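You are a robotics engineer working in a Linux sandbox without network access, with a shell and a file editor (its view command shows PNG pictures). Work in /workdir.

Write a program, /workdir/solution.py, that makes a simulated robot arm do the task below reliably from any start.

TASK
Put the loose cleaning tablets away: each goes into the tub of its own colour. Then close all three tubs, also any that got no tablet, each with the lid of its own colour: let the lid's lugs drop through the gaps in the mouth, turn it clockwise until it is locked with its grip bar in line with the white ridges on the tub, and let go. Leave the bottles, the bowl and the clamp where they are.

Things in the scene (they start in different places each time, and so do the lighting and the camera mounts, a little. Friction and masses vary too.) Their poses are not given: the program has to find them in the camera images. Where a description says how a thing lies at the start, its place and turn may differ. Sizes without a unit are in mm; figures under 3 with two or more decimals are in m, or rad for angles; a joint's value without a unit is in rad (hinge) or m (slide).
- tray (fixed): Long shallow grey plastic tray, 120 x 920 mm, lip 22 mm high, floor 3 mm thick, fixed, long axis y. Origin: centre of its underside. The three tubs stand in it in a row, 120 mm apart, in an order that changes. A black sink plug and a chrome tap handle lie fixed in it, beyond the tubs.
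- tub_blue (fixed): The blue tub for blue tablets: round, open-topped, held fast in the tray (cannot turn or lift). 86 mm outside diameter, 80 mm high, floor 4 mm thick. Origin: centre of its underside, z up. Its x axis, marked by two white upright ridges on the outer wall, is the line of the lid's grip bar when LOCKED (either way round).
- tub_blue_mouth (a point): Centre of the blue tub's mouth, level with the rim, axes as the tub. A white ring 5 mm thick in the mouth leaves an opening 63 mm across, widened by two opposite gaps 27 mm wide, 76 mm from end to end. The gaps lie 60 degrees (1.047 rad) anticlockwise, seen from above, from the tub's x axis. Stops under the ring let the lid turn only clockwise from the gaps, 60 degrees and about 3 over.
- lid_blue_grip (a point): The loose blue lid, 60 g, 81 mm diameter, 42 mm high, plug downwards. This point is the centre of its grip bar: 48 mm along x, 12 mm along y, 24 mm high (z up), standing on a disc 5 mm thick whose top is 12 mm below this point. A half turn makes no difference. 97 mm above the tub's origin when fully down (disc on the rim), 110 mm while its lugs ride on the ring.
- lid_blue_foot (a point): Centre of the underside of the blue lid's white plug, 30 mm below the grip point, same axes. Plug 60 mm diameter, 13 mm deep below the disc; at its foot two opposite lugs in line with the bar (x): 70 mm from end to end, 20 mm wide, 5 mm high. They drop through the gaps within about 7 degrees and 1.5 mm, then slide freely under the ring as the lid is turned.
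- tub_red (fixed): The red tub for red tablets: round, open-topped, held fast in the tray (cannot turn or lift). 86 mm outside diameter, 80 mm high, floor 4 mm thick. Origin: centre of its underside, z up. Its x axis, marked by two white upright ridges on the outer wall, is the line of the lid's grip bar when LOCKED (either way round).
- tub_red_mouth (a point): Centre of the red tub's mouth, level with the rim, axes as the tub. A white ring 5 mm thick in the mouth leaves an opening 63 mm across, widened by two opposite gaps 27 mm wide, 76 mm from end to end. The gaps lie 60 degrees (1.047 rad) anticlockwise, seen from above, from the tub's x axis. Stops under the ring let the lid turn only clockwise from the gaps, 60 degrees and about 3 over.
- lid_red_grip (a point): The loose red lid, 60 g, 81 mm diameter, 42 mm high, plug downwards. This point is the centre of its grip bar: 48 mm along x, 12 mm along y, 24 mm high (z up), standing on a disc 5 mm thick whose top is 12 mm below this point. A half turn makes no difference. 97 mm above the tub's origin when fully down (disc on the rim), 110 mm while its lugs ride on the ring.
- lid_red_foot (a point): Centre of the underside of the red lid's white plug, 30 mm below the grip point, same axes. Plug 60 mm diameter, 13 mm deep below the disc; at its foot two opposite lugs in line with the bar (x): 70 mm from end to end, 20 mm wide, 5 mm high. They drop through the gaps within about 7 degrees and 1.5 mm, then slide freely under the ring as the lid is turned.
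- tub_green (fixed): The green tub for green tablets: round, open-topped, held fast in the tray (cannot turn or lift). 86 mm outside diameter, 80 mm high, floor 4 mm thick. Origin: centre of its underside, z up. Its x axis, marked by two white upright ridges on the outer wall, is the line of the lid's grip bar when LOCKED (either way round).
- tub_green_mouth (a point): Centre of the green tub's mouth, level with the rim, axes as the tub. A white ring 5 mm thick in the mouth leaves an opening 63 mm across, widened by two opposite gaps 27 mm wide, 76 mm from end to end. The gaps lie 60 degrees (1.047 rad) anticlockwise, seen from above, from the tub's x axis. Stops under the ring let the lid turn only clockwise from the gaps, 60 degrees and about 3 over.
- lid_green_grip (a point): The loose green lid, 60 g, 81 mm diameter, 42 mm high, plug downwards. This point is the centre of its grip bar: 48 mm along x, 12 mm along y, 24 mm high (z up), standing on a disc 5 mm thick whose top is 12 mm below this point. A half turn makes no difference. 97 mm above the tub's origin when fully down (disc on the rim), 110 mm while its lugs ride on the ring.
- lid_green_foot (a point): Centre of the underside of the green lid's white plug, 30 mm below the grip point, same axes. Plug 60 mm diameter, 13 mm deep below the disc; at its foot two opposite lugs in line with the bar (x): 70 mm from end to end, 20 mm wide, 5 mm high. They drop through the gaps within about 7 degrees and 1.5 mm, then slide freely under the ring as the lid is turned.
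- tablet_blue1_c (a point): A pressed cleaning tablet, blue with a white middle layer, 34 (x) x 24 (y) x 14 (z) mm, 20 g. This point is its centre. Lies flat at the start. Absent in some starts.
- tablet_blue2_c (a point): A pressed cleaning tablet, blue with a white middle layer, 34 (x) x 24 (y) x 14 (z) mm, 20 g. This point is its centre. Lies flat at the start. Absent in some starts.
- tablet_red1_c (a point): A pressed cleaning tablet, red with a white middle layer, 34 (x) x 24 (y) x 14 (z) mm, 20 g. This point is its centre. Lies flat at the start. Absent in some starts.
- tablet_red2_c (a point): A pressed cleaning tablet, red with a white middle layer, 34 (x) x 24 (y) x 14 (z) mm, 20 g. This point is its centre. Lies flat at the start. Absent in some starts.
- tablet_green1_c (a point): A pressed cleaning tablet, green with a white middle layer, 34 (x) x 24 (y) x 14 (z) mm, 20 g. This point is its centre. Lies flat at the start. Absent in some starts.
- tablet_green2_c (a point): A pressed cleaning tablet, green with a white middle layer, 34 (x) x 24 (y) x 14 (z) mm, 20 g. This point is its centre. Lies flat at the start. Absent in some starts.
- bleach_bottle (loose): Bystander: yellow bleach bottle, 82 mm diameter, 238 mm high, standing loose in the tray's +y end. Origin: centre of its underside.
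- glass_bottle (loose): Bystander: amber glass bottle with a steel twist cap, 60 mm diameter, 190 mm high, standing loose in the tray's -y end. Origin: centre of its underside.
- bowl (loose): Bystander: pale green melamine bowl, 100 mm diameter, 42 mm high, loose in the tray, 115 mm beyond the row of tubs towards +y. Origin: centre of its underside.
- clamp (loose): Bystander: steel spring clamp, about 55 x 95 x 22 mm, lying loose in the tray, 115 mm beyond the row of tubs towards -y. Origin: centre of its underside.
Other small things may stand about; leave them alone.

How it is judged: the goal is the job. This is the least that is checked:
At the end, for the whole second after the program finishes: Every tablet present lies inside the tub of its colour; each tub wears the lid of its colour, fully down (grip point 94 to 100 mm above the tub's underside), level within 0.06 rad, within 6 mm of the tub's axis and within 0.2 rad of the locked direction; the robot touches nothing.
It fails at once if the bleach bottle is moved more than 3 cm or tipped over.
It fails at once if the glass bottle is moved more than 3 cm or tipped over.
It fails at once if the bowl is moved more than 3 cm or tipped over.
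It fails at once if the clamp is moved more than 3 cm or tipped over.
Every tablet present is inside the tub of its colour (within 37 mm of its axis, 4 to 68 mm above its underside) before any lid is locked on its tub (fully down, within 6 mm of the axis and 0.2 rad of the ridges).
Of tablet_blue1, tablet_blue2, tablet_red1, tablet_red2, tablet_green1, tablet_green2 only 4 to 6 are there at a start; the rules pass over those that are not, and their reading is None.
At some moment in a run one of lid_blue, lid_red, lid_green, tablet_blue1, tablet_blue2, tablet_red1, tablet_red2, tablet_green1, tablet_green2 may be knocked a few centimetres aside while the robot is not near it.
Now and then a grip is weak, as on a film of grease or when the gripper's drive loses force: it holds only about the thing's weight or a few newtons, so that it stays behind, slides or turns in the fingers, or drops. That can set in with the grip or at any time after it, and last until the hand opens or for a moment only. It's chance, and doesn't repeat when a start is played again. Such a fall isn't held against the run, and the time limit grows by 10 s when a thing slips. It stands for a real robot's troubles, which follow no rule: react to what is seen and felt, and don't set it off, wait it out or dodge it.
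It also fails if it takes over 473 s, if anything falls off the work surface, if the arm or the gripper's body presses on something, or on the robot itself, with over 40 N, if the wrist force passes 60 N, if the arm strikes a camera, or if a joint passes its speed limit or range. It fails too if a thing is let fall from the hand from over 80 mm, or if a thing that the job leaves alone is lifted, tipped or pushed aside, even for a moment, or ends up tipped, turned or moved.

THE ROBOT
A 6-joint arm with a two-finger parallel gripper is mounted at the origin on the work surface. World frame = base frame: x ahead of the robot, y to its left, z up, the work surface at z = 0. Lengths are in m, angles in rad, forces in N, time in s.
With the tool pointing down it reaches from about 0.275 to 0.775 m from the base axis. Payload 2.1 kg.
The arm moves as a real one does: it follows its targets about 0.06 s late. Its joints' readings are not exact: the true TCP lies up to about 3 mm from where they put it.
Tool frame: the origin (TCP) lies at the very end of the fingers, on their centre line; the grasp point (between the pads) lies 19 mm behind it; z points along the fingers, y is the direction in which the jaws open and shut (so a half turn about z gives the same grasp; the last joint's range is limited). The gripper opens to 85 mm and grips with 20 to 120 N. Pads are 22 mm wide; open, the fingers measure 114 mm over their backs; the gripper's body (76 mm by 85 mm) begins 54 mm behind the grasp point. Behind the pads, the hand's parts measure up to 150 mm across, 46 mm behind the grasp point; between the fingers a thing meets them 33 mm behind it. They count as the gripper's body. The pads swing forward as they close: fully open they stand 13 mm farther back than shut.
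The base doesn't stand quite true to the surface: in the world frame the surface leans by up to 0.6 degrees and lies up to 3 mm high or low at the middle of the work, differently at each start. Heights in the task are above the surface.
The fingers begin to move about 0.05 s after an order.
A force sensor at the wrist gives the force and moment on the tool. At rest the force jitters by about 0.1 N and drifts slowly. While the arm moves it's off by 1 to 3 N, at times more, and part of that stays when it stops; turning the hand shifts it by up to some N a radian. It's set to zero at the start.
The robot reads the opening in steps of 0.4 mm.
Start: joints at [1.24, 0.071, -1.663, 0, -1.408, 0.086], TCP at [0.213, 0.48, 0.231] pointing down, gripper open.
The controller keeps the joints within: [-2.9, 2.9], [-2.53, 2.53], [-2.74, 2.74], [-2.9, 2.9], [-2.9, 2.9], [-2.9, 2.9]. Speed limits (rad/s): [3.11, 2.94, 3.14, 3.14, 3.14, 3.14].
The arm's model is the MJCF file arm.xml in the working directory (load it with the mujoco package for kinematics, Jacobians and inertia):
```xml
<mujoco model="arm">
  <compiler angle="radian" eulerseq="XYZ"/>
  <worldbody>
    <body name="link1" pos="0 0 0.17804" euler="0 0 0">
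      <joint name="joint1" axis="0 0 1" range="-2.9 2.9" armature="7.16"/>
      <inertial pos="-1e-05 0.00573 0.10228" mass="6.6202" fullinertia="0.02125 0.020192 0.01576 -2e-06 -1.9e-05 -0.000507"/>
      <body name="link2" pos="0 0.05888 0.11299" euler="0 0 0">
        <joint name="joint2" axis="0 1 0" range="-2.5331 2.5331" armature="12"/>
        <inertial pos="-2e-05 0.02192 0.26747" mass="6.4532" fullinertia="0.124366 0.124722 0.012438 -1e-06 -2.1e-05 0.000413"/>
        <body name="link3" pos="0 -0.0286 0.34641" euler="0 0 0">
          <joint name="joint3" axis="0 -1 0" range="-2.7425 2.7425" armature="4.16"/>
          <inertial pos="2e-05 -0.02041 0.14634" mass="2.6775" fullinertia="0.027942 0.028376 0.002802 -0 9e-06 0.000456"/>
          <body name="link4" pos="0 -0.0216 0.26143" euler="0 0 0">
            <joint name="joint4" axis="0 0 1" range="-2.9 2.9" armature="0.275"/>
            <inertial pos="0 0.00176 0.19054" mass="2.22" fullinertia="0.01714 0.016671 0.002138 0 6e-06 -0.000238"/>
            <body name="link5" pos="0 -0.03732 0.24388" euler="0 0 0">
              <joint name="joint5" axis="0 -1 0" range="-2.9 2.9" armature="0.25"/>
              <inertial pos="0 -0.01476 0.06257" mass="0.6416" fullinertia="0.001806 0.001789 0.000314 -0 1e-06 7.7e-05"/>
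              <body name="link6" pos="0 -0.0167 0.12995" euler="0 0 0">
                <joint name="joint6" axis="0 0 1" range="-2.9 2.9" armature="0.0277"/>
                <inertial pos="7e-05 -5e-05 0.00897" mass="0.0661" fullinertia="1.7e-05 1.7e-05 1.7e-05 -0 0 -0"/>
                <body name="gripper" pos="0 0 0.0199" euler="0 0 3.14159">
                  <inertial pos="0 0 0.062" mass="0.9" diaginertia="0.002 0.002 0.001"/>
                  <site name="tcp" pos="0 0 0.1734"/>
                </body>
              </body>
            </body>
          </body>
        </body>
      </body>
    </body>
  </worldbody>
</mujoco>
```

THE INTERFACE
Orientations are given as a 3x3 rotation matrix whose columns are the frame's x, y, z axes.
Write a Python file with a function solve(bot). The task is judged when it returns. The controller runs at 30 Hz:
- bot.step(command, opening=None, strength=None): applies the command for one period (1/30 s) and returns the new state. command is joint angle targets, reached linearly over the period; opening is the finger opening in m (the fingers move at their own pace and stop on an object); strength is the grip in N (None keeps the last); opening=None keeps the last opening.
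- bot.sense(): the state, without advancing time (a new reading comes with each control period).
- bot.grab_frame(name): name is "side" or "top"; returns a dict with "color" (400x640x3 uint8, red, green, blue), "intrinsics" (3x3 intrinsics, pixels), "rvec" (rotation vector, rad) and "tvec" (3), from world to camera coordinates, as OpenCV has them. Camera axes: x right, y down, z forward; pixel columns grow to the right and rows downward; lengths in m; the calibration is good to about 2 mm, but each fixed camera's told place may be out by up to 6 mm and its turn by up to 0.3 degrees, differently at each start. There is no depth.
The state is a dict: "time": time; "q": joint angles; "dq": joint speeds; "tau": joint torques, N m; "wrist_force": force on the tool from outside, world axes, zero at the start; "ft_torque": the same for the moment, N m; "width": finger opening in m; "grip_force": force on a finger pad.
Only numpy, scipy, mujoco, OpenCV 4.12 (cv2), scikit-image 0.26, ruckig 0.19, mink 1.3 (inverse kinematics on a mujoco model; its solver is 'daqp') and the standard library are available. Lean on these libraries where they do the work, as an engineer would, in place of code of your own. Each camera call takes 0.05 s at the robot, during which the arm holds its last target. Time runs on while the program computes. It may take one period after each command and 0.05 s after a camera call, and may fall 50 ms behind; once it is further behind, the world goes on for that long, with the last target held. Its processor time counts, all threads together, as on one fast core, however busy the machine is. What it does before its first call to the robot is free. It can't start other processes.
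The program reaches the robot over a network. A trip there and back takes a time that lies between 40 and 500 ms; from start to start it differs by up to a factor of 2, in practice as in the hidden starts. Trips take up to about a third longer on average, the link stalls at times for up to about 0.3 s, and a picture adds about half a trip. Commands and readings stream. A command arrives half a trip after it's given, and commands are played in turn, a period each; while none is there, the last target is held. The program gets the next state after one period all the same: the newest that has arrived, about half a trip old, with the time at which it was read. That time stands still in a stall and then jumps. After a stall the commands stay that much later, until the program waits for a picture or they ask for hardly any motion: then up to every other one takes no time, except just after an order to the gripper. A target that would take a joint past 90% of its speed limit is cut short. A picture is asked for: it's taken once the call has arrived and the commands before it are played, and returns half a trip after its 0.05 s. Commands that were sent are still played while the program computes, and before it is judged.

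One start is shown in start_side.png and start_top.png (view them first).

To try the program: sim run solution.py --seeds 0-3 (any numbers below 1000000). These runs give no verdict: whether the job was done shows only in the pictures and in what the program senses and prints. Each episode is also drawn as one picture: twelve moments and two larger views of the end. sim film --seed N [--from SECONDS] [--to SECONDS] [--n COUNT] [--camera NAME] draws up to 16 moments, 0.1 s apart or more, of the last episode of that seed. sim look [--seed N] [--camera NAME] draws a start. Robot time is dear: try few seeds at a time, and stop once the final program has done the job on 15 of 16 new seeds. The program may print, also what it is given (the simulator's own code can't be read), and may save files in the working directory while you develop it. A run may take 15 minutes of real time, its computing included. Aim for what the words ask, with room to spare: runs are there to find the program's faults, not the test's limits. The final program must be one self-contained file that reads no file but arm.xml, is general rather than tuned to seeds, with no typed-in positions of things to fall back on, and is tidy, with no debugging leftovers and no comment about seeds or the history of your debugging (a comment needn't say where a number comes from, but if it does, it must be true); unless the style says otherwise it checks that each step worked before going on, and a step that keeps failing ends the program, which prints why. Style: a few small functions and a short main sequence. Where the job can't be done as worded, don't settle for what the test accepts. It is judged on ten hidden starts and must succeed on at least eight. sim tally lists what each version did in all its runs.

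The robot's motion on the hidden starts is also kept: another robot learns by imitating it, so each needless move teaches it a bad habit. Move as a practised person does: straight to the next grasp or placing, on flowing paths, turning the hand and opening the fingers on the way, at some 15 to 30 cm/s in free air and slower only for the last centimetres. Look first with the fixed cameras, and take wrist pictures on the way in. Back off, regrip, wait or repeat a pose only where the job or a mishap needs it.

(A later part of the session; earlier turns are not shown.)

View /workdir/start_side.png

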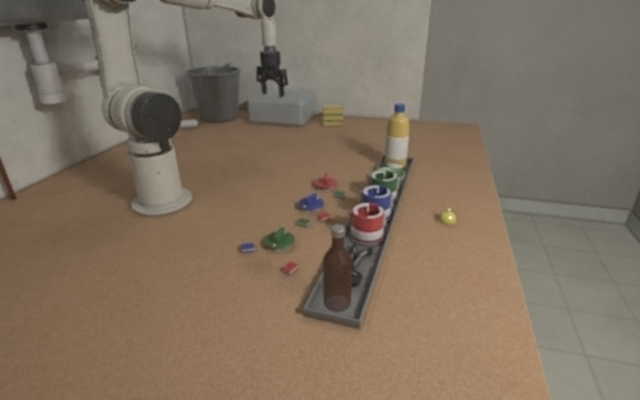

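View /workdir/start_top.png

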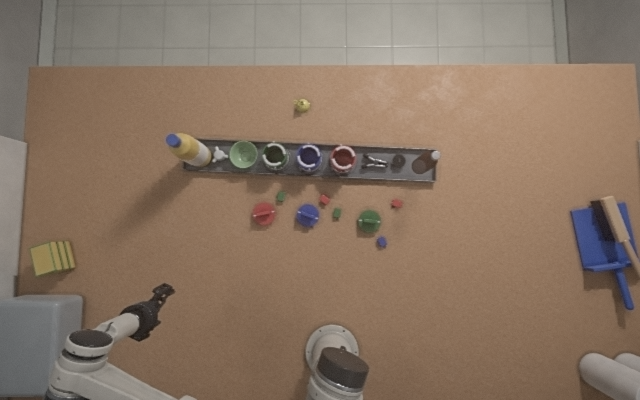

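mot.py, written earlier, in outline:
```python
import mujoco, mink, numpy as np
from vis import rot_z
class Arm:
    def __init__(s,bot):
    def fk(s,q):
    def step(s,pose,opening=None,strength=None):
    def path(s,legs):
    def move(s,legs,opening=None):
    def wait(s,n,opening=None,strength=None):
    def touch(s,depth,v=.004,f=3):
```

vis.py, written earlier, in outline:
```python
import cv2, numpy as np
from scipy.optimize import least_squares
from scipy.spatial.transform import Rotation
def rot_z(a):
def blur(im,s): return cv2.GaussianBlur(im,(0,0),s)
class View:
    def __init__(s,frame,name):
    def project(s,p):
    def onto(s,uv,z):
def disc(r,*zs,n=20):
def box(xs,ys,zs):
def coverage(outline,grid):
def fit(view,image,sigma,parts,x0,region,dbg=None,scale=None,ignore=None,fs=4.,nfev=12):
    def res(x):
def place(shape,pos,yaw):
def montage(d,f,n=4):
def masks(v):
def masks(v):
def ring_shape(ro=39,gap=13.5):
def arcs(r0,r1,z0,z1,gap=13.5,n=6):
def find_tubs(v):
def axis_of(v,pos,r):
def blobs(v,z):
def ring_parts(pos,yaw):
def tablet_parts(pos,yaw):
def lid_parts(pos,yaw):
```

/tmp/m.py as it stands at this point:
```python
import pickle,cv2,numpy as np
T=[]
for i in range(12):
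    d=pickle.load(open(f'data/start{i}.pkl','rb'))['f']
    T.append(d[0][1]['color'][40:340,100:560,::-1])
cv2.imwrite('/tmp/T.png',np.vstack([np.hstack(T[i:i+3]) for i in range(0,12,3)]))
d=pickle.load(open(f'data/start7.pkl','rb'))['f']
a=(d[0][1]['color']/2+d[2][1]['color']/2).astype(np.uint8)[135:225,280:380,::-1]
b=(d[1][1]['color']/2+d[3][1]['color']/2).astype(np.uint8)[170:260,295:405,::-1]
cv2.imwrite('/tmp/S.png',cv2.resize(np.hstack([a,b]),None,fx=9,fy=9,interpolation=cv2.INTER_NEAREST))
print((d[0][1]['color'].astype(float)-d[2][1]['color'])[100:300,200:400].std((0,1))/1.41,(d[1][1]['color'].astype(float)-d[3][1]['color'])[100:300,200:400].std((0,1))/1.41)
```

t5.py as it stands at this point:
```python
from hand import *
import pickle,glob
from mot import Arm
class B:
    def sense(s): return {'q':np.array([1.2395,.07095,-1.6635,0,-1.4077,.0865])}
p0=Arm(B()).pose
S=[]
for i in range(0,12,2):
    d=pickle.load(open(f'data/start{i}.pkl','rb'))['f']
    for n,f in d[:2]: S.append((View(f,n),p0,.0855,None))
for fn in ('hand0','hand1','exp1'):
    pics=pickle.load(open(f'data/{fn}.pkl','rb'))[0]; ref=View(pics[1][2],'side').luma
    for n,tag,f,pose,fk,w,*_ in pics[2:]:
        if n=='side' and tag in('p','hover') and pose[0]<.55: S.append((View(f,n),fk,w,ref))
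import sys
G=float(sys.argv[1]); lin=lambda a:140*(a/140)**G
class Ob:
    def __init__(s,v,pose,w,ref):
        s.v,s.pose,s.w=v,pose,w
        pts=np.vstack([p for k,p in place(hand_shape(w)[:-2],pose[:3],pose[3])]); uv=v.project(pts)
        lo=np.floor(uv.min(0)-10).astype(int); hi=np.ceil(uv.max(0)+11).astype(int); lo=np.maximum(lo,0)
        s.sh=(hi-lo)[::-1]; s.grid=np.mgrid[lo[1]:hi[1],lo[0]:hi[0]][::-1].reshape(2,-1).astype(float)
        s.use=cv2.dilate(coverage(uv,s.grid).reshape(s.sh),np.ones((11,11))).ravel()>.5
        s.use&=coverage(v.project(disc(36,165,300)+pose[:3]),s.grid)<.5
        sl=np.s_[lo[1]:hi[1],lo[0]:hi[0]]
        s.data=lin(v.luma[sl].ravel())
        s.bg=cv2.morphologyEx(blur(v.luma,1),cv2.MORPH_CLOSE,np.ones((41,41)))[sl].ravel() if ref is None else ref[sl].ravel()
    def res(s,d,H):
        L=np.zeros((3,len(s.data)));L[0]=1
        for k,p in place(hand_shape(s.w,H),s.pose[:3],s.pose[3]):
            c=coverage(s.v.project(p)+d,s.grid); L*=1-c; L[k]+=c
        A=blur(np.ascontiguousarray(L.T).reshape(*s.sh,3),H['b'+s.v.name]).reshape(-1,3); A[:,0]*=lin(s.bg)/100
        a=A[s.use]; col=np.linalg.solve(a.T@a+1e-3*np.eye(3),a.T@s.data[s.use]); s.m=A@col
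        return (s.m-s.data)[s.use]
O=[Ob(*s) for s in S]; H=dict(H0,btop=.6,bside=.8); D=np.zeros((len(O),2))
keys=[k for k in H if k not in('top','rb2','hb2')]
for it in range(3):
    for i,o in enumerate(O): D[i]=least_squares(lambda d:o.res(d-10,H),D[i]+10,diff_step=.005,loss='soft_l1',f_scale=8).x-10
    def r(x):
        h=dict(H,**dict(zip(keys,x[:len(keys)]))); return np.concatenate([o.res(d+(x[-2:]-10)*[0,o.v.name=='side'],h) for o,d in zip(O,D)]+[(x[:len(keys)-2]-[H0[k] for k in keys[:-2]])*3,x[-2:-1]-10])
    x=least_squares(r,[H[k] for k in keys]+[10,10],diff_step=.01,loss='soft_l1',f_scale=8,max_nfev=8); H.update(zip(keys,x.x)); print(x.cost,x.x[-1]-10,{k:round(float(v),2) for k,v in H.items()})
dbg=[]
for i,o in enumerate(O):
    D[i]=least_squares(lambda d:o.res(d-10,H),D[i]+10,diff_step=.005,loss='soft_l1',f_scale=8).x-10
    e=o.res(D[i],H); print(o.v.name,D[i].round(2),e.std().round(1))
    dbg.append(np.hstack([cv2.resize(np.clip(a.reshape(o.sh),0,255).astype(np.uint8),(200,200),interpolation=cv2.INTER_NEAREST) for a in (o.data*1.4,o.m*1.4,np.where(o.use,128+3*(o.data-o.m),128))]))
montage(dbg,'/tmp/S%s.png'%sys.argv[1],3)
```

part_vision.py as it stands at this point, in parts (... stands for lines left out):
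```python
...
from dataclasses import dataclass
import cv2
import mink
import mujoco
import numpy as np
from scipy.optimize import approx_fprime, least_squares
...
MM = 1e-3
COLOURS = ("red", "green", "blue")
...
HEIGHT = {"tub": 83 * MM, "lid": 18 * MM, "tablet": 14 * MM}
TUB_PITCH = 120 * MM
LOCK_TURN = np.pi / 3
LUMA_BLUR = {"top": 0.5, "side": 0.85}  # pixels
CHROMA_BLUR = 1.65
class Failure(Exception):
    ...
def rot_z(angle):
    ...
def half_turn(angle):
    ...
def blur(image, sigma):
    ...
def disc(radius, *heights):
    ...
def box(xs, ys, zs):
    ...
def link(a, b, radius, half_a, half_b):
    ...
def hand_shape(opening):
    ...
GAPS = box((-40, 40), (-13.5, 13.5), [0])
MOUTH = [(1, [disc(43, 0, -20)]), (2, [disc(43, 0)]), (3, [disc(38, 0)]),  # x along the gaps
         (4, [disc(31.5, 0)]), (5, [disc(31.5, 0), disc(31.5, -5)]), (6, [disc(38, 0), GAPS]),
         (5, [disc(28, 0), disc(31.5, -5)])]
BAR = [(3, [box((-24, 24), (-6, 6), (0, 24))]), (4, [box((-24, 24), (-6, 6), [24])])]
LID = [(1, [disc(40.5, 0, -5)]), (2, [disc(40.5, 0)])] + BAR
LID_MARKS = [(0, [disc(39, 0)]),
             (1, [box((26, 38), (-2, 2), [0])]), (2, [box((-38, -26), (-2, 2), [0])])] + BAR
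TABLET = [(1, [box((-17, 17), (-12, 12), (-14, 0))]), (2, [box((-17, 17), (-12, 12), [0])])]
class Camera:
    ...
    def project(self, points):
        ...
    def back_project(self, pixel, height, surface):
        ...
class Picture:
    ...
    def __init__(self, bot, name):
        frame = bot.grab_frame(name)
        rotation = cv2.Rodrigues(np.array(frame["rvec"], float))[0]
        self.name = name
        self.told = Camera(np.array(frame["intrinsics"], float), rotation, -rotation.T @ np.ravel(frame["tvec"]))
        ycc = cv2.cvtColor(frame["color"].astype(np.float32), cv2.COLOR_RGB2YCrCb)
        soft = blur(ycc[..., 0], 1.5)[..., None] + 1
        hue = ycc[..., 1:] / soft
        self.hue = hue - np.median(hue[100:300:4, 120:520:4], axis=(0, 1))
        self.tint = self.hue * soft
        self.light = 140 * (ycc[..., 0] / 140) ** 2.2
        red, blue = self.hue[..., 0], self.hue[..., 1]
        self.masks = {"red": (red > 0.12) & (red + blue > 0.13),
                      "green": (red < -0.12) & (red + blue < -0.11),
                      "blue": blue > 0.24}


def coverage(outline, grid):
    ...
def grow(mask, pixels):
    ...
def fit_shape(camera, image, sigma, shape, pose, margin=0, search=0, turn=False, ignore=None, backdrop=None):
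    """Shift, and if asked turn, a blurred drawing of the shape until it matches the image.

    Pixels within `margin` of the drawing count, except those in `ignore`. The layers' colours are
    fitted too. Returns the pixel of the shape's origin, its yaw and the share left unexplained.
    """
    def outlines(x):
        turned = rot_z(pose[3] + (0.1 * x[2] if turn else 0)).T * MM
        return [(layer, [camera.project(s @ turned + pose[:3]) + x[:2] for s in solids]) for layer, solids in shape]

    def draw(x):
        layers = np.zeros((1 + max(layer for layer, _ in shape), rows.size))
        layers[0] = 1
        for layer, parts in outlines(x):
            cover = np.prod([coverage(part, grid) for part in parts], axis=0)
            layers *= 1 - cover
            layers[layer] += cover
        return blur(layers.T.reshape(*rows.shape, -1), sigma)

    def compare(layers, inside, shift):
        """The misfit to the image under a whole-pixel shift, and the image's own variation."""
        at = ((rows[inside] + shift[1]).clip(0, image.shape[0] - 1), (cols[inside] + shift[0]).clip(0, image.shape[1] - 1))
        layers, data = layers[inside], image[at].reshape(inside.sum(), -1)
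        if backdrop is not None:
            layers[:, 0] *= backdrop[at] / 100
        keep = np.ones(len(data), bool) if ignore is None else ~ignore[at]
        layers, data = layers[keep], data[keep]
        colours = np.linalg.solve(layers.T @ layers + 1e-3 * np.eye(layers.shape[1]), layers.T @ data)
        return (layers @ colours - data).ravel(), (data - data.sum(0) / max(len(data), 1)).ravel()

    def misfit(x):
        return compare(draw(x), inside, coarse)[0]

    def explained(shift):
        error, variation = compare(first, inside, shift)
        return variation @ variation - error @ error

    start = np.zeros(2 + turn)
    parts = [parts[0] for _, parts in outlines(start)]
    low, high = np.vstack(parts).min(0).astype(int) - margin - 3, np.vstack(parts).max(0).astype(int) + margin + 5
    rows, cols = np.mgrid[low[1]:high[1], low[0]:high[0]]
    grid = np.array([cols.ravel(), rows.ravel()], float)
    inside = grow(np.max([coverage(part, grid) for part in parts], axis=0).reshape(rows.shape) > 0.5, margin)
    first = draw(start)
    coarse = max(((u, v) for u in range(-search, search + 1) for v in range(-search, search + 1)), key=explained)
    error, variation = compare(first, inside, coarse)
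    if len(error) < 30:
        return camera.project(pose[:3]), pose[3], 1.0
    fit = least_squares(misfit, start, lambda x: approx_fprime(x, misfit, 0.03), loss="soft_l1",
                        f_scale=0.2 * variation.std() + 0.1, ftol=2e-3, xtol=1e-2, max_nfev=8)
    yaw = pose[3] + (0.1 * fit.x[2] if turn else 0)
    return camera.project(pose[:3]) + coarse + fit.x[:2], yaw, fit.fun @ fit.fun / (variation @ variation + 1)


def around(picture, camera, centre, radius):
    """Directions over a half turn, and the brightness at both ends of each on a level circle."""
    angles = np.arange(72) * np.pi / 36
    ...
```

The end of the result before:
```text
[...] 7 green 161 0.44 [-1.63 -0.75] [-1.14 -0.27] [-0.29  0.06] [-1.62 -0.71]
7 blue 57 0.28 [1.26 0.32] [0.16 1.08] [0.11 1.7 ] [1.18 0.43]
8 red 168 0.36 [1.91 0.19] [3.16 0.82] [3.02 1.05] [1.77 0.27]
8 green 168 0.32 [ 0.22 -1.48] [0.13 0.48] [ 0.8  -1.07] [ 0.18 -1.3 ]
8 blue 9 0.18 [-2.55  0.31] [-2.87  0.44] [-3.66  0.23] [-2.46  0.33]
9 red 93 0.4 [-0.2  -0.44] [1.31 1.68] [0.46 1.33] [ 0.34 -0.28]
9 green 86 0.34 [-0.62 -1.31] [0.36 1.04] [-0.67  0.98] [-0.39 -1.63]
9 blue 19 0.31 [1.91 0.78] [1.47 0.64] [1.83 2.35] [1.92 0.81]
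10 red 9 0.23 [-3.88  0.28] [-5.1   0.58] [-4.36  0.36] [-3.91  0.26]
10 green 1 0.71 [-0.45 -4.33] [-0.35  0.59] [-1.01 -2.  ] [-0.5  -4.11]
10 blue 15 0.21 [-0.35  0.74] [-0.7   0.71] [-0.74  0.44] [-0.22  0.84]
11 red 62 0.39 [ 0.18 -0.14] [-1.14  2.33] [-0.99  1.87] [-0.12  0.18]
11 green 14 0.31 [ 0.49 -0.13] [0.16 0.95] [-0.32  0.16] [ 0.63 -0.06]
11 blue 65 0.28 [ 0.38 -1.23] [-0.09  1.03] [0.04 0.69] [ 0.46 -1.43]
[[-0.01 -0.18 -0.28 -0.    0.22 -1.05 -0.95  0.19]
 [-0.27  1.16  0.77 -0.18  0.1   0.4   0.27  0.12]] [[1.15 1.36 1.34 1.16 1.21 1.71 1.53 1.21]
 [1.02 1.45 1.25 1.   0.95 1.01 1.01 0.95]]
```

```bash
cd /workdir; sed -i 's/self.tint = self.hue \* soft/self.tint = self.hue * np.sqrt(140 * soft)/' part_vision.py; cat > part_scene.py <<'E'


# ---------------------------------------------------------------- finding things

@dataclass(eq=False)
class Thing:
    kind: str  # "tub", "lid" or "tablet"
    colour: str
    pixel: np.ndarray  # of its centre in the top camera
    yaw: float  # of a tub's gaps, a lid's bar or a tablet's length
    hidden: bool = False  # under the arm in the latest picture


def find_tub(picture, colour):
    """The white ring around a patch of the colour."""
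    camera = picture.told
    radius = np.hypot(*np.mgrid[-13:14, -13:14]) * (camera.eye[2] - HEIGHT["tub"]) / camera.intrinsics[0, 0] / MM
    ring, hole = (mask / mask.sum() for mask in (abs(radius - 35) < 4, radius < 27))
    coloured = cv2.filter2D(picture.masks[colour].astype(np.float32), -1, hole) > 0.3
    score = cv2.filter2D(picture.light, -1, ring - hole) * coloured
    centre = camera.back_project(cv2.minMaxLoc(score)[3], HEIGHT["tub"], np.zeros(3))
    angles, light = around(picture, camera, centre, 35 * MM)
    gaps = np.angle(-light.sum(0) @ np.exp(2j * angles)) / 2
    pixel, gaps, error = fit_shape(camera, picture.light, LUMA_BLUR["top"], MOUTH, np.r_[centre, gaps], turn=True)
    if error > 0.4:
        raise Failure(f"cannot find the mouth of the {colour} tub")
    return Thing("tub", colour, pixel, gaps)


def measure_lid(picture, camera, centre, ignore):
    """The centre's pixel from the disc's outline, and the bar's direction from the white marks."""
    angles, light = around(picture, camera, centre, 32 * MM)
    pose = np.r_[centre, angles[(light.min(0) + light.mean(0)).argmax()]]
    pose[3] = fit_shape(camera, picture.light, LUMA_BLUR["top"], LID_MARKS, pose, turn=True)[1]
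    return fit_shape(camera, picture.tint, CHROMA_BLUR, LID, pose, margin=4, ignore=ignore)[0], pose[3]


def measure_tablet(picture, camera, centre, ignore):
    fits = [fit_shape(camera, picture.tint, CHROMA_BLUR, TABLET, np.r_[centre, yaw], margin=4, turn=True, ignore=ignore)
            for yaw in (0, np.pi / 3, -np.pi / 3)]
    return min(fits, key=lambda fit: fit[2])[:2]


def find_loose(picture, skip):
    """The lids and tablets within reach, thickest patch of colour first, except those that touch `skip`."""
    camera, things = picture.told, []
    coloured = np.any(list(picture.masks.values()), axis=0)
    for colour in COLOURS:
        left = (picture.masks[colour] & ~skip).astype(np.uint8)
        while True:
            depth = cv2.distanceTransform(left, cv2.DIST_L2, 5)
            _, thickness, _, peak = cv2.minMaxLoc(depth)
            if thickness < 1.9:
                break
            kind, radius, measure = ("lid", 14, measure_lid) if thickness > 7.5 else ("tablet", 7, measure_tablet)
            own = cv2.circle(np.zeros_like(left), peak, radius, 1, -1) & left
            left = cv2.circle(left, peak, radius, 0, -1)
            moments = cv2.moments(own)
            centre = camera.back_project([moments["m10"] / moments["m00"], moments["m01"] / moments["m00"]],
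                                         HEIGHT[kind], np.zeros(3))
            if REACH[0] < np.hypot(*centre[:2]) < REACH[1] and not skip[grow(own, 2)].any():
                things.append(Thing(kind, colour, *measure(picture, camera, centre, grow(coloured & ~grow(own, 1), 2))))
    return things


class Calibration:
    """Corrections to both cameras, the work surface and the arm's readings, fitted to all that was seen."""

    # Expected sizes: each camera's shift and turn, the surface's slopes and height, the arm's error.
    PRIOR = np.array(([3 * MM] * 3 + [0.0025] * 3) * 2 + [0.005, 0.005, 3 * MM] + [1.5 * MM, 1.5 * MM, 0.003])

    def __init__(self, top, side, tubs):
        self.told = {"top": top.told, "side": side.told}
        self.tub_pixels = np.array(sorted((tub.pixel for tub in tubs), key=lambda pixel: pixel[0]))
        self.pairs = []  # (top pixel, height, side pixel, accuracy in pixels)
        self.hands = []  # (camera name, TCP as read, pixel, accuracy in pixels)
        self.apply(np.zeros(len(self.PRIOR)))

    def apply(self, x):
        self.x, self.cameras = x, {}
        *cameras, surface, self.arm_error = np.split(x * self.PRIOR, [6, 12, 15])
        for (name, told), error in zip(self.told.items(), cameras):
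            self.cameras[name] = Camera(told.intrinsics, told.rotation @ cv2.Rodrigues(error[3:])[0], told.eye + error[:3])
        self.surface = surface - [0, 0, MID_REACH * surface[0]]

    def offset(self, point):
        """The true TCP less the one read, from a radial, a sideways and a sagging error."""
        radius = np.hypot(*point[:2])
        return rot_z(np.arctan2(point[1], point[0])) @ (self.arm_error * [1, 1, radius - MID_REACH])

    def point(self, pixel, height):
        return self.cameras["top"].back_project(pixel, height, self.surface)

    def xy(self, thing):
        return self.point(thing.pixel, HEIGHT[thing.kind])[:2]

    def pose(self, xy, height, yaw):
        """The pose to command so that the TCP gets to xy, at a height above the surface."""
        point = np.r_[xy, self.surface @ np.r_[xy, 1] + height]
        return np.r_[point - self.offset(point), yaw]

    def residuals(self, x):
        self.apply(x)
        top, heights, side, accuracy = map(np.array, zip(*self.pairs))
        pairs = (self.cameras["side"].project(self.point(top, heights)) - side) / accuracy[:, None]
        hands = [(self.cameras[name].project(tcp + self.offset(tcp)) - pixel) / accuracy
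                 for name, tcp, pixel, accuracy in self.hands]
        ends = self.point(self.tub_pixels[[0, 2]], HEIGHT["tub"])
        row = (np.linalg.norm(ends[0] - ends[1]) - 2 * TUB_PITCH) / (0.25 * MM)
        return np.r_[x, row, pairs.ravel(), np.ravel(hands)]

    def solve(self):
        self.apply(least_squares(self.residuals, self.x, loss="soft_l1", f_scale=1.5, ftol=1e-3, max_nfev=12).x)

    def sight(self, side, thing, search):
        """The thing's pixel in the side picture, and the share left unexplained."""
        pose = np.r_[self.point(thing.pixel, HEIGHT[thing.kind]), thing.yaw]
        if thing.kind == "tub":
            fit = fit_shape(self.cameras["side"], side.light, LUMA_BLUR["side"], MOUTH, pose, search=search)
        else:
            others = grow(np.any([side.masks[c] for c in COLOURS if c != thing.colour], axis=0), 2)
            fit = fit_shape(self.cameras["side"], side.tint, CHROMA_BLUR, LID if thing.kind == "lid" else TABLET,
                            pose, margin=3, search=search, ignore=others)
        return fit[0], fit[2]

    def add_things(self, side, things, search):
        for thing in things:
            pixel, error = self.sight(side, thing, search)
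            if error < 0.3:
                self.pairs.append((thing.pixel, HEIGHT[thing.kind], pixel, 0.12 if thing.kind == "tub" else 0.3))
        if not self.pairs:
            raise Failure("the side camera does not see the tubs")
        self.solve()

    def add_hand(self, picture, pose, opening, backdrop, search, accuracy):
        camera = self.cameras[picture.name]
        true = pose + np.r_[self.offset(pose), 0]
        wrist = silhouette(camera, [disc(38, 165, 300) * MM + true[:3]])
        ignore = wrist | grow(np.any(list(picture.masks.values()), axis=0), 1)
        pixel, _, error = fit_shape(camera, picture.light, LUMA_BLUR[picture.name], hand_shape(opening), true,
                                    margin=3, search=search, ignore=ignore, backdrop=backdrop)
        if error < 0.25:
            self.hands.append((picture.name, pose[:3], pixel, accuracy))
        return error


def silhouette(camera, solids):
    mask = np.zeros((400, 640), np.uint8)
    for solid in solids:
        cv2.fillConvexPoly(mask, cv2.convexHull(camera.project(solid).round().astype(np.int32)), 1)
    return mask > 0
E
sed -i 's/^LOCK_TURN = .*/&\nREACH = (0.25, 0.80)\nMID_REACH = 0.55/' part_vision.py
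cat > t7.py <<'E'
exec(open('part_vision.py').read()+open('part_scene.py').read())
import pickle,time
np.set_printoptions(precision=2,suppress=True,linewidth=220)
class B:
    def __init__(s,f): s.f=f
    def grab_frame(s,n): return s.f
    def sense(s): return {'q':np.array([1.2395,.07095,-1.6635,0,-1.4077,.0865])}
from mot import Arm
p0=Arm(B(0)).pose
def start(ft,fs):
    t=time.process_time()
    top,side=Picture(B(ft),'top'),Picture(B(fs),'side')
    tubs=[find_tub(top,c) for c in COLOURS]
    cal=Calibration(top,side,tubs); x0=min(cal.xy(u)[0] for u in tubs)
    skip=silhouette(top.told,[box((x0-.065,1),(-.7,.7),[0])])
    L=find_loose(top,skip); t1=time.process_time()-t
    cal.add_things(side,tubs,4); cal.add_things(side,L,1)
    e=[cal.add_hand(p,p0,.0855,cv2.morphologyEx(blur(p.light,1),cv2.MORPH_CLOSE,np.ones((41,41))),4,.25) for p in (top,side)]
    cal.solve(); print('n',len(L),len(cal.pairs),np.round(e,2),'t',round(t1,2),round(time.process_time()-t,2))
    return cal,tubs,L,side
def report(cal,tubs):
    r=cal.residuals(cal.x); x=cal.x.copy(); J=approx_fprime(x,cal.residuals,1e-3); cal.apply(x); C=np.linalg.inv(J.T@J)
    def f(y): cal.apply(y); return np.r_[cal.pose(cal.xy(tubs[0]),.083,0)[:3],cal.pose([.45,-.3],0,0)[2],cal.pose([.45,.3],0,0)[2]]*1e3
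    G=approx_fprime(x,f,1e-3); print('   est',f(x),'sd',np.sqrt(np.diag(G@C@G.T)))
    return r
if __name__=='__main__':
  X=[];Hs=[]
  for i in range(12):
    d=pickle.load(open(f'data/start{i}.pkl','rb'))['f']
    cal,tubs,L,side=start(d[0][1],d[1][1]); r=report(cal,tubs); print('   ',r[18:].round(1)); X.append(cal.x); Hs.append(r[-4:])
  print(np.mean(X,0),np.std(X,0),np.mean(Hs,0))
  for fn in ('hand0','hand1','exp1'):
    pics=pickle.load(open(f'data/{fn}.pkl','rb'))[0]
    cal,tubs,L,side=start(pics[0][2],pics[1][2]); report(cal,tubs)
    for n,tag,f,pose,fk,w,*_ in pics[2:]:
        if n=='side':
            k=len(cal.hands); e=cal.add_hand(Picture(B(f),n),fk,w,side.light,2,.15)
            if len(cal.hands)>k: print(tag,fk,round(e,2),'innov px',cal.residuals(cal.x)[-2:]*.15,end=''); cal.solve(); report(cal,tubs)
            else: print('rej',e)
    print(cal.residuals(cal.x).round(1), cal.pose([.4974,.3165],0,0)*1e3)
E
OMP_NUM_THREADS=1 python t7.py
```

```text
n 8 11 [0.19 0.04] t 0.36 0.6
   est [653.87 -94.64  83.06  -1.73   1.92] sd [1.8  1.78 1.34 1.46 1.2 ]
    [ 0.2  0.  -0.  -0.7  0.   1.4  0.3 -0.3  0.4  0.6  2.4 -1.2 -4.1 -0.6 -0.6  0.2  1.  -0.6 -2.   0.1  0.2  0.  -0.4  0.1  0.4  0.3  0.2]
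n 7 10 [0.07 0.06] t 0.32 0.55
   est [663.02  90.29  80.73  -2.1   -2.03] sd [1.46 1.58 1.29 1.5  1.19]
    [-0.1 -0.2 -0.7 -0.4  0.6  0.4  0.1 -0.7 -3.3 -0.5  0.8  0.5 -1.2  0.8  0.5  0.7 -0.8 -0.3  0.9  0.5  0.8 -0.  -0.3 -0.4 -0. ]
n 8 11 [0.11 0.03] t 0.36 0.61
   est [655.34  99.03  84.19  -3.54  -1.37] sd [1.45 1.54 1.26 1.49 1.19]
    [-0.  -0.8  0.8 -0.1  0.4  1.8 -0.5 -0.7 -1.6  0.9  1.1  0.7  1.7  0.8 -1.6 -2.7 -0.9 -0.2 -2.3 -1.  -0.5 -0.3  1.1  0.1  0.3  0.   0.2]
n 7 10 [0.16 0.03] t 0.33 0.57
   est [638.87 -28.63  82.74  -3.19  -3.97] sd [1.68 1.71 1.28 1.49 1.23]
    [-0.4 -0.   0.5  0.3  0.5  0.6 -0.4 -0.5 -3.7  1.3  1.4 -0.2  1.4 -1.4 -1.6  0.1 -0.8 -0.7 -1.2 -0.5  0.4 -0.  -0.3 -0.4  0.1]
n 7 10 [0.14 0.03] t 0.33 0.57
   est [655.87 176.9   83.74  -0.14   0.86] sd [1.32 1.45 1.27 1.5  1.21]
    [ 0.  -1.  -0.2  0.1 -0.  -0.1  0.2 -0.8 -1.8  1.2  5.3  1.3  1.1 -0.2 -2.7  0.4  2.6  0.1 -2.9  0.   0.6  0.3  0.5  1.  -0.2]
n 9 12 [0.09 0.02] t 0.39 0.64
   est [ 678.86 -106.58   81.19   -5.25    0.42] sd [1.81 1.8  1.37 1.43 1.14]
    [-0.1 -0.6  0.9  0.1 -0.5  0.7  0.  -0.4 -2.4 -0.9  1.4  0.6 -0.2  0.8 -2.2 -0.8  0.3 -1.2 -1.1  0.5 -1.  -1.   1.5  1.8  2.8  0.   0.3  0.4  0.1]
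n 7 9 [0.11 0.08] t 0.34 0.59
   est [646.5  110.6   86.76   3.25   3.22] sd [1.42 1.53 1.25 1.49 1.28]
    [-0.3 -0.1 -0.2  0.2  0.6  0.3 -0.1 -0.8 -1.9 -0.6 -0.5  1.3 -0.4  0.   0.3 -0.6  1.1 -0.4  0.7  0.2 -0.1  0.  -0.5]
n 8 11 [0.15 0.03] t 0.36 0.6
   est [703.11  20.96  85.88  -2.66   1.5 ] sd [1.58 1.65 1.35 1.45 1.19]
    [-0.2 -0.8  0.3  0.   0.3  0.9  0.  -0.5 -2.   0.7  1.7 -0.2  0.3 -1.2 -0.7 -0.6  0.4  1.1 -1.9  0.1  0.4  1.6 -0.8 -0.2 -0.7 -0.5 -0. ]
n 8 11 [0.19 0.04] t 0.36 0.59
   est [647.12 278.6   82.17  -1.44  -1.55] sd [1.15 1.32 1.29 1.53 1.17]
    [ 0.2 -0.5 -0.4  0.5  0.9  0.3 -0.9 -0.  -2.1 -0.2  1.3  0.3  0.2  0.1 -0.9 -1.5 -0.3 -0.6  1.3 -0.3  0.4  0.2  0.4  0.1  0.5  0.7  0.1]
n 8 11 [0.1  0.04] t 0.38 0.61
   est [693.92 -35.73  79.81  -2.8   -3.4 ] sd [1.68 1.75 1.38 1.5  1.2 ]
    [-0.2 -0.8 -0.2  0.6  0.2  0.7  0.2 -0.8 -0.6  0.8  2.   0.7  0.2  0.4 -1.3 -1.8  1.4 -1.7 -0.5 -0.7 -3.6 -0.3  0.1  0.4  0.9  1.2  0.3]
n 7 10 [0.16 0.04] t 0.35 0.6
   est [660.12  58.15  83.09  -1.3    0.46] sd [1.52 1.63 1.29 1.5  1.24]
    [-0.6 -0.3  0.1  0.2 -0.1  0.7  0.8 -1.6 -1.2  1.5  1.5 -1.3 -1.2 -1.4 -1.4  0.3 -0.4  0.2  1.2  0.1  0.1  0.3  0.2  0.2 -0. ]
n 9 12 [0.11 0.03] t 0.38 0.64
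   est [669.51 -37.53  81.33  -3.47  -5.56] sd [1.7  1.72 1.34 1.49 1.17]
    [ 0.1 -0.5  0.8  0.6 -0.5 -0.1 -0.1 -0.1 -1.1 -0.1 -0.   0.1  0.7 -0.1 -1.4  0.8  0.5 -0.6  1.3  0.4 -1.9 -0.7  1.1 -0.1 -0.6  0.   0.2  0.6  0.6]
[-0.03 -0.25  0.04  0.32  0.22 -0.25  0.07 -0.01 -0.11  0.36 -0.45  0.31  1.25  0.41 -0.26  0.08  0.07 -0.01] [0.8  0.48 0.54 0.57 0.51 0.69 0.38 0.53 0.54 0.72 0.41 0.65 1.28 0.74 0.61 0.31 0.26 0.02] [0.1  0.15 0.26 0.07]
n 8 11 [0.11 0.03] t 0.36 0.6
   est [655.31  99.04  84.24  -3.49  -1.03] sd [1.45 1.54 1.26 1.49 1.19]
p [0.42 0.38 0.07 0.3 ] 0.02 innov px [-0.14  0.25]   est [654.78  98.72  83.41  -4.04  -1.74] sd [0.99 1.51 0.98 1.36 0.9 ]
p [0.45 0.2  0.07 1.2 ] 0.04 innov px [-0.23  0.21]   est [654.21  98.14  83.09  -4.47  -2.  ] sd [0.68 1.44 0.93 1.26 0.84]
p [0.38 0.   0.07 2.  ] 0.07 innov px [-0.24 -0.29]   est [653.82  97.85  83.19  -3.84  -1.8 ] sd [0.6  1.23 0.91 1.19 0.83]
p [ 0.45 -0.2   0.07 -0.34] 0.07 innov px [-0.23  0.16]   est [653.89  97.25  83.17  -3.71  -1.68] sd [0.55 1.03 0.88 1.11 0.81]
p [ 0.42 -0.38  0.07  0.9 ] 0.04 innov px [-0.41 -0.06]   est [654.09  96.58  83.48  -2.98  -1.5 ] sd [0.49 0.88 0.84 1.   0.79]
p [ 0.65 -0.14  0.11  1.7 ] 0.06 innov px [-0.16 -0.01]   est [653.89  96.7   83.43  -3.17  -1.53] sd [0.39 0.86 0.66 0.94 0.77]
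p [ 0.65 -0.02  0.11  2.5 ] 0.05 innov px [ 0.13 -0.17]   est [654.    96.64  83.69  -3.07  -1.42] sd [0.37 0.86 0.61 0.94 0.76]
p [0.66 0.1  0.11 0.5 ] 0.02 innov px [0.11 0.01]   est [654.08  96.59  83.71  -3.03  -1.42] sd [0.35 0.85 0.59 0.93 0.75]
[-1.1 -0.4 -0.6  0.4 -0.9 -0.5 -1.1 -0.4  0.8  1.  -2.   0.8  2.7  0.5 -0.3 -0.1  0.8  0.2  0.2 -0.8  0.5 -0.2  0.5  1.8 -0.5 -0.6 -1.4  1.   0.9  0.8  1.6  0.7 -2.  -2.7 -0.3 -0.2 -2.4 -0.6 -0.5 -0.3  0.9 -0.   0.3
 -0.3  0.   0.   0.1 -0.1  1.   0.2 -0.8  0.6  0.3 -0.6 -0.2 -0.9  0.4  0.3 -0.7  0.6  0.1] [498.18 315.57  -0.77   0.  ]
n 7 9 [0.11 0.09] t 0.34 0.59
   est [646.5  110.58  86.78   3.23   3.24] sd [1.42 1.53 1.25 1.49 1.28]
p [0.42 0.38 0.07 0.3 ] 0.03 innov px [-0.1   0.35]   est [646.18 110.39  85.68   2.33   2.13] sd [0.98 1.5  0.96 1.35 1.01]
p [0.45 0.2  0.07 1.2 ] 0.05 innov px [-0.07  0.02]   est [646.   110.25  85.66   2.28   2.11] sd [0.68 1.43 0.9  1.24 0.95]
p [0.38 0.   0.07 2.  ] 0.05 innov px [-0.13 -0.09]   est [645.84 109.99  85.73   2.52   2.21] sd [0.62 1.21 0.89 1.15 0.94]
p [ 0.45 -0.2   0.07 -0.34] 0.06 innov px [0.21 0.45]   est [646.26 109.98  85.27   1.76   2.1 ] sd [0.57 1.02 0.85 1.06 0.92]
p [ 0.42 -0.38  0.07  0.9 ] 0.04 innov px [-0.04 -0.06]   est [646.25 109.93  85.32   1.87   2.11] sd [0.51 0.86 0.81 0.94 0.91]
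p [ 0.64 -0.13  0.11  1.7 ] 0.13 innov px [-0.05 -0.14]   est [646.2  109.97  85.56   1.89   2.22] sd [0.4  0.83 0.63 0.88 0.88]
p [ 0.64 -0.01  0.11  2.5 ] 0.05 innov px [ 0.19 -0.46]   est [646.36 109.84  86.05   2.1    2.52] sd [0.37 0.83 0.58 0.87 0.87]
p [0.64 0.11 0.11 0.5 ] 0.03 innov px [-0.02  0.34]   est [646.35 109.85  85.7    2.07   2.28] sd [0.36 0.82 0.55 0.87 0.86]
[ 0.4  0.2 -0.3 -0.3  0.3  1.2  0.2 -1.1  0.1 -0.1 -0.9 -0.9  0.7  0.1  0.8 -0.3  0.6  0.4  0.1 -0.  -0.2  0.2  0.6  0.  -0.1 -0.7 -3.2 -0.6 -0.4  1.6 -0.5  0.2  0.3 -0.5  1.2 -0.2  0.7 -0.  -0.1  0.6 -1.2  0.1  0.6
 -0.3  0.  -0.8 -1.   0.5  1.1 -0.   0.1 -0.6 -0.1  0.9 -2.9 -0.1  1.5] [498.28 315.91   2.37   0.  ]
n 7 10 [0.07 0.06] t 0.33 0.57
   est [663.03  90.34  80.73  -2.13  -1.99] sd [1.46 1.58 1.29 1.5  1.19]
hover [0.5  0.32 0.03 1.9 ] 0.09 innov px [ 0.11 -0.65]   est [663.42  91.06  82.54  -0.78  -0.31] sd [0.84 1.52 0.96 1.36 0.9 ]
low [0.5  0.32 0.   1.9 ] 0.11 innov px [ 0.01 -0.14]   est [663.44  91.16  82.79  -0.59  -0.06] sd [0.74 1.5  0.91 1.34 0.85]
closed [0.5  0.32 0.   1.9 ] 0.11 innov px [0.04 0.09]   est [663.5   91.13  82.68  -0.68  -0.17] sd [0.7  1.5  0.89 1.33 0.83]
over [ 0.67 -0.14  0.09  2.55] 0.09 innov px [-0.43  0.28]   est [663.1   90.24  82.64  -0.87  -0.03] sd [0.45 1.3  0.82 1.26 0.82]
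release [ 0.67 -0.14  0.07  2.55] 0.08 innov px [-0.03  0.18]   est [663.14  90.02  82.63  -0.91   0.01] sd [0.43 1.28 0.82 1.26 0.82]
[ 0.6 -1.4  0.8  1.9  0.9  0.2 -0.8  0.4  0.1 -1.3  0.5 -0.4 -0.1  0.3 -0.2  0.2  0.3 -0.1 -0.5 -0.2 -0.6 -0.3  0.6  0.6  0.2 -0.8 -3.3 -0.7  0.8  0.5 -1.1  0.6  0.5  0.5 -0.7 -0.5  1.   0.3  0.8  0.3 -0.2 -0.6  1.8
  0.1 -0.9  0.1 -0.8  0.4  0.2 -0.2 -0.3 -0.1  0.6] [497.46 315.92   0.03   0.  ]
```

```bash
cd /workdir; cat > dbgfit.py <<'E'
def src():
    s=open('part_vision.py').read()+open('part_scene.py').read()
    s=s.replace("    yaw = pose[3] + (0.1 * fit.x[2] if turn else 0)\n","""    yaw = pose[3] + (0.1 * fit.x[2] if turn else 0)
    if DBG is not None:
        at=((rows+coarse[1]).clip(0,399),(cols+coarse[0]).clip(0,639)); D=image[at].reshape(*rows.shape,-1); m=inside&(~ignore[at] if ignore is not None else True)
        E=np.zeros(D.shape); E[m]=fit.fun.reshape(m.sum(),-1); k=D[m].std(0).argmax(); D=D[...,k];E=E[...,k]; a,b=D[m].min(),D[m].max()
        DBG.append(np.hstack([cv2.resize(np.clip(i*255,0,255).astype(np.uint8),(150,int(150*i.shape[0]/i.shape[1])),interpolation=cv2.INTER_NEAREST)[:130].copy() for i in ((D-a)/(b-a),np.where(m,(D+E-a)/(b-a),.5),.5-2*E/(b-a))]))
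        DBG[-1]=np.pad(DBG[-1],((0,130-len(DBG[-1])),(0,0)))
""")
    return "DBG=None\n"+s
E
sed -i "1s/.*/import dbgfit; exec(dbgfit.src())/" t7.py
cat > t8.py <<'E'
import t7; from t7 import *
from vis import montage
D=[]
for i in (0,3,7,8):
    d=pickle.load(open(f'data/start{i}.pkl','rb'))['f']
    cal,tubs,L,side=start(d[0][1],d[1][1]); t7.DBG=D
    for t in tubs+L: cal.sight(side,t,1)
    t7.DBG=None
montage(D,'/tmp/S.png')
E
OMP_NUM_THREADS=1 python t8.py
```

View /tmp/S.png

```text
n 8 11 [0.19 0.04] t 0.38 0.63
n 7 10 [0.16 0.03] t 0.34 0.59
n 8 11 [0.15 0.03] t 0.38 0.62
n 8 11 [0.19 0.04] t 0.36 0.58
```

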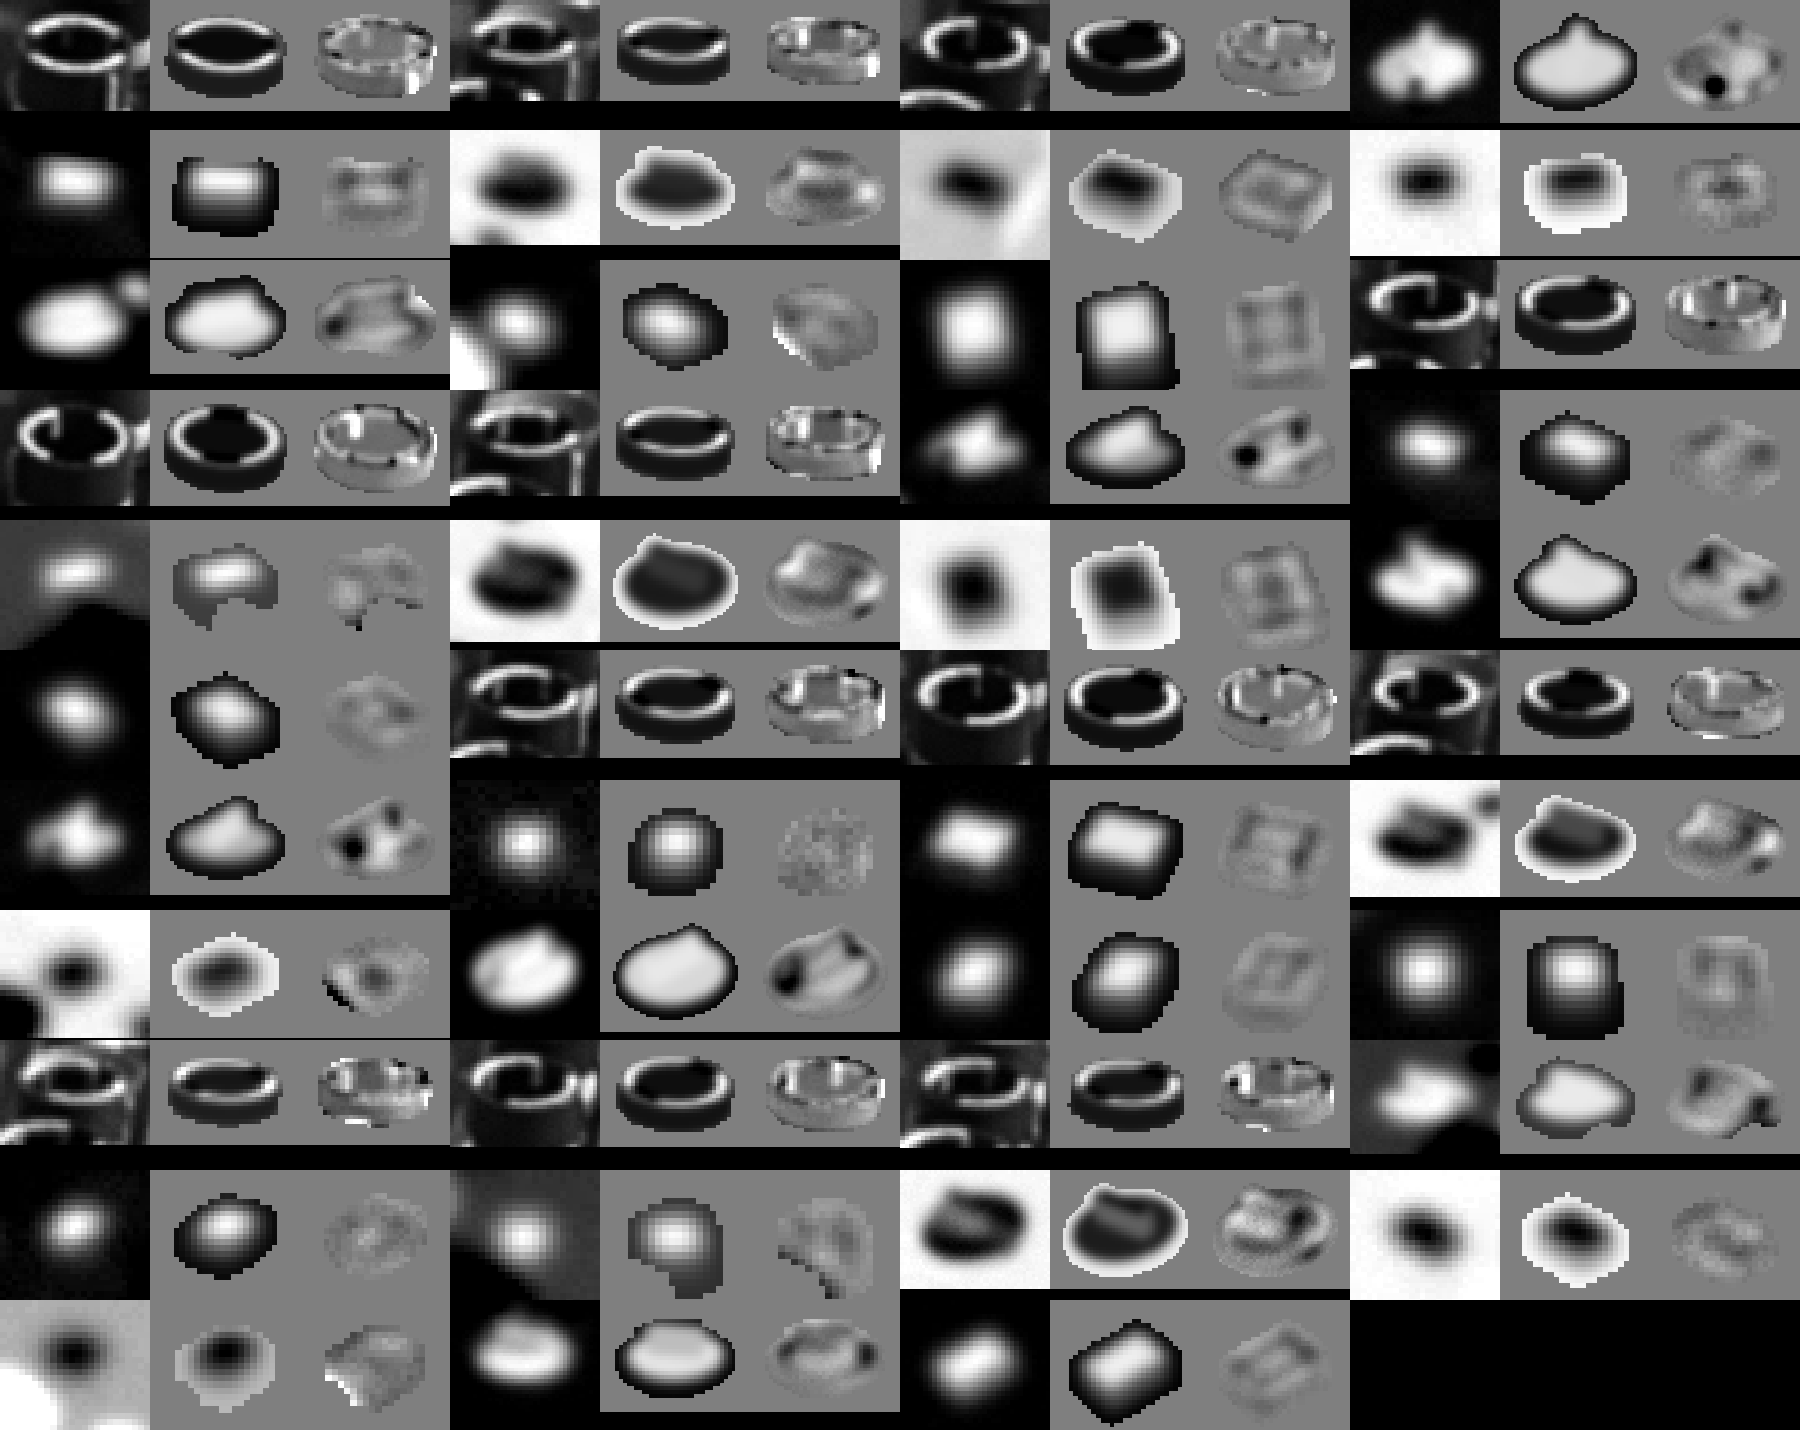

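```bash
cd /workdir; cat > t9.py <<'E'
import t7; from t7 import *
S=[]
for i in range(12):
    d=pickle.load(open(f'data/start{i}.pkl','rb'))['f']
    cal,tubs,L,side=start(d[0][1],d[1][1]); S.append((cal,tubs,side,Picture(B(d[0][1]),'top')))
for ro,ri,g,bl in [(38,31.5,13.5,.85),(39,31.5,13.5,.85),(40,31.5,13.5,.85),(39,30.5,13.5,.85),(39,31.5,14.5,.85),(39,31.5,13.5,.7),(39,31.5,13.5,1.)]:
    G=box((-42,42),(-g,g),[0])
    M=[(1, [disc(43, 0, -8)]), (2, [disc(43, 0)]), (3, [disc(ro, 0)]),(4, [disc(ri, 0)]), (5, [disc(ri, 0), disc(ri, -5)]), (6, [disc(ro, 0), G]),(5, [disc(28, 0), disc(ri, -5)])]
    for nm in ('side','top'):
        r=[]
        for cal,tubs,side,top in S:
            for t in tubs:
                p=np.r_[cal.point(t.pixel,.083),t.yaw]; c=cal.cameras[nm]
                u,_,e=fit_shape(c,(side if nm=='side' else top).light,bl if nm=='side' else bl-.35,M,p); r.append(np.r_[u-c.project(p[:3]),e*10])
        print(ro,ri,g,bl,nm,np.mean(r,0),np.std(r,0))
E
OMP_NUM_THREADS=1 python t9.py | grep -v ^n
```

```text
38 31.5 13.5 0.85 side [ 0.01 -0.03  1.14] [0.08 0.06 0.42]
38 31.5 13.5 0.85 top [-0.    0.    0.58] [0.01 0.01 0.06]
39 31.5 13.5 0.85 side [-0.01 -0.04  1.1 ] [0.09 0.07 0.43]
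39 31.5 13.5 0.85 top [-0.    0.    0.47] [0.01 0.01 0.05]
40 31.5 13.5 0.85 side [ 0.   -0.06  1.11] [0.07 0.08 0.44]
40 31.5 13.5 0.85 top [-0.01 -0.01  0.53] [0.02 0.02 0.09]
39 30.5 13.5 0.85 side [0.02 0.02 1.1 ] [0.1  0.07 0.44]
39 30.5 13.5 0.85 top [-0.    0.05  0.5 ] [0.03 0.03 0.06]
39 31.5 14.5 0.85 side [-0.01 -0.03  1.05] [0.08 0.07 0.45]
39 31.5 14.5 0.85 top [-0.   -0.    0.35] [0.02 0.01 0.04]
39 31.5 13.5 0.7 side [ 0.   -0.09  1.21] [0.1  0.07 0.43]
39 31.5 13.5 0.7 top [ 0.01 -0.    0.6 ] [0.02 0.01 0.05]
39 31.5 13.5 1.0 side [0.01 0.   1.06] [0.08 0.07 0.43]
39 31.5 13.5 1.0 top [-0.01  0.02  0.43] [0.02 0.02 0.05]
```

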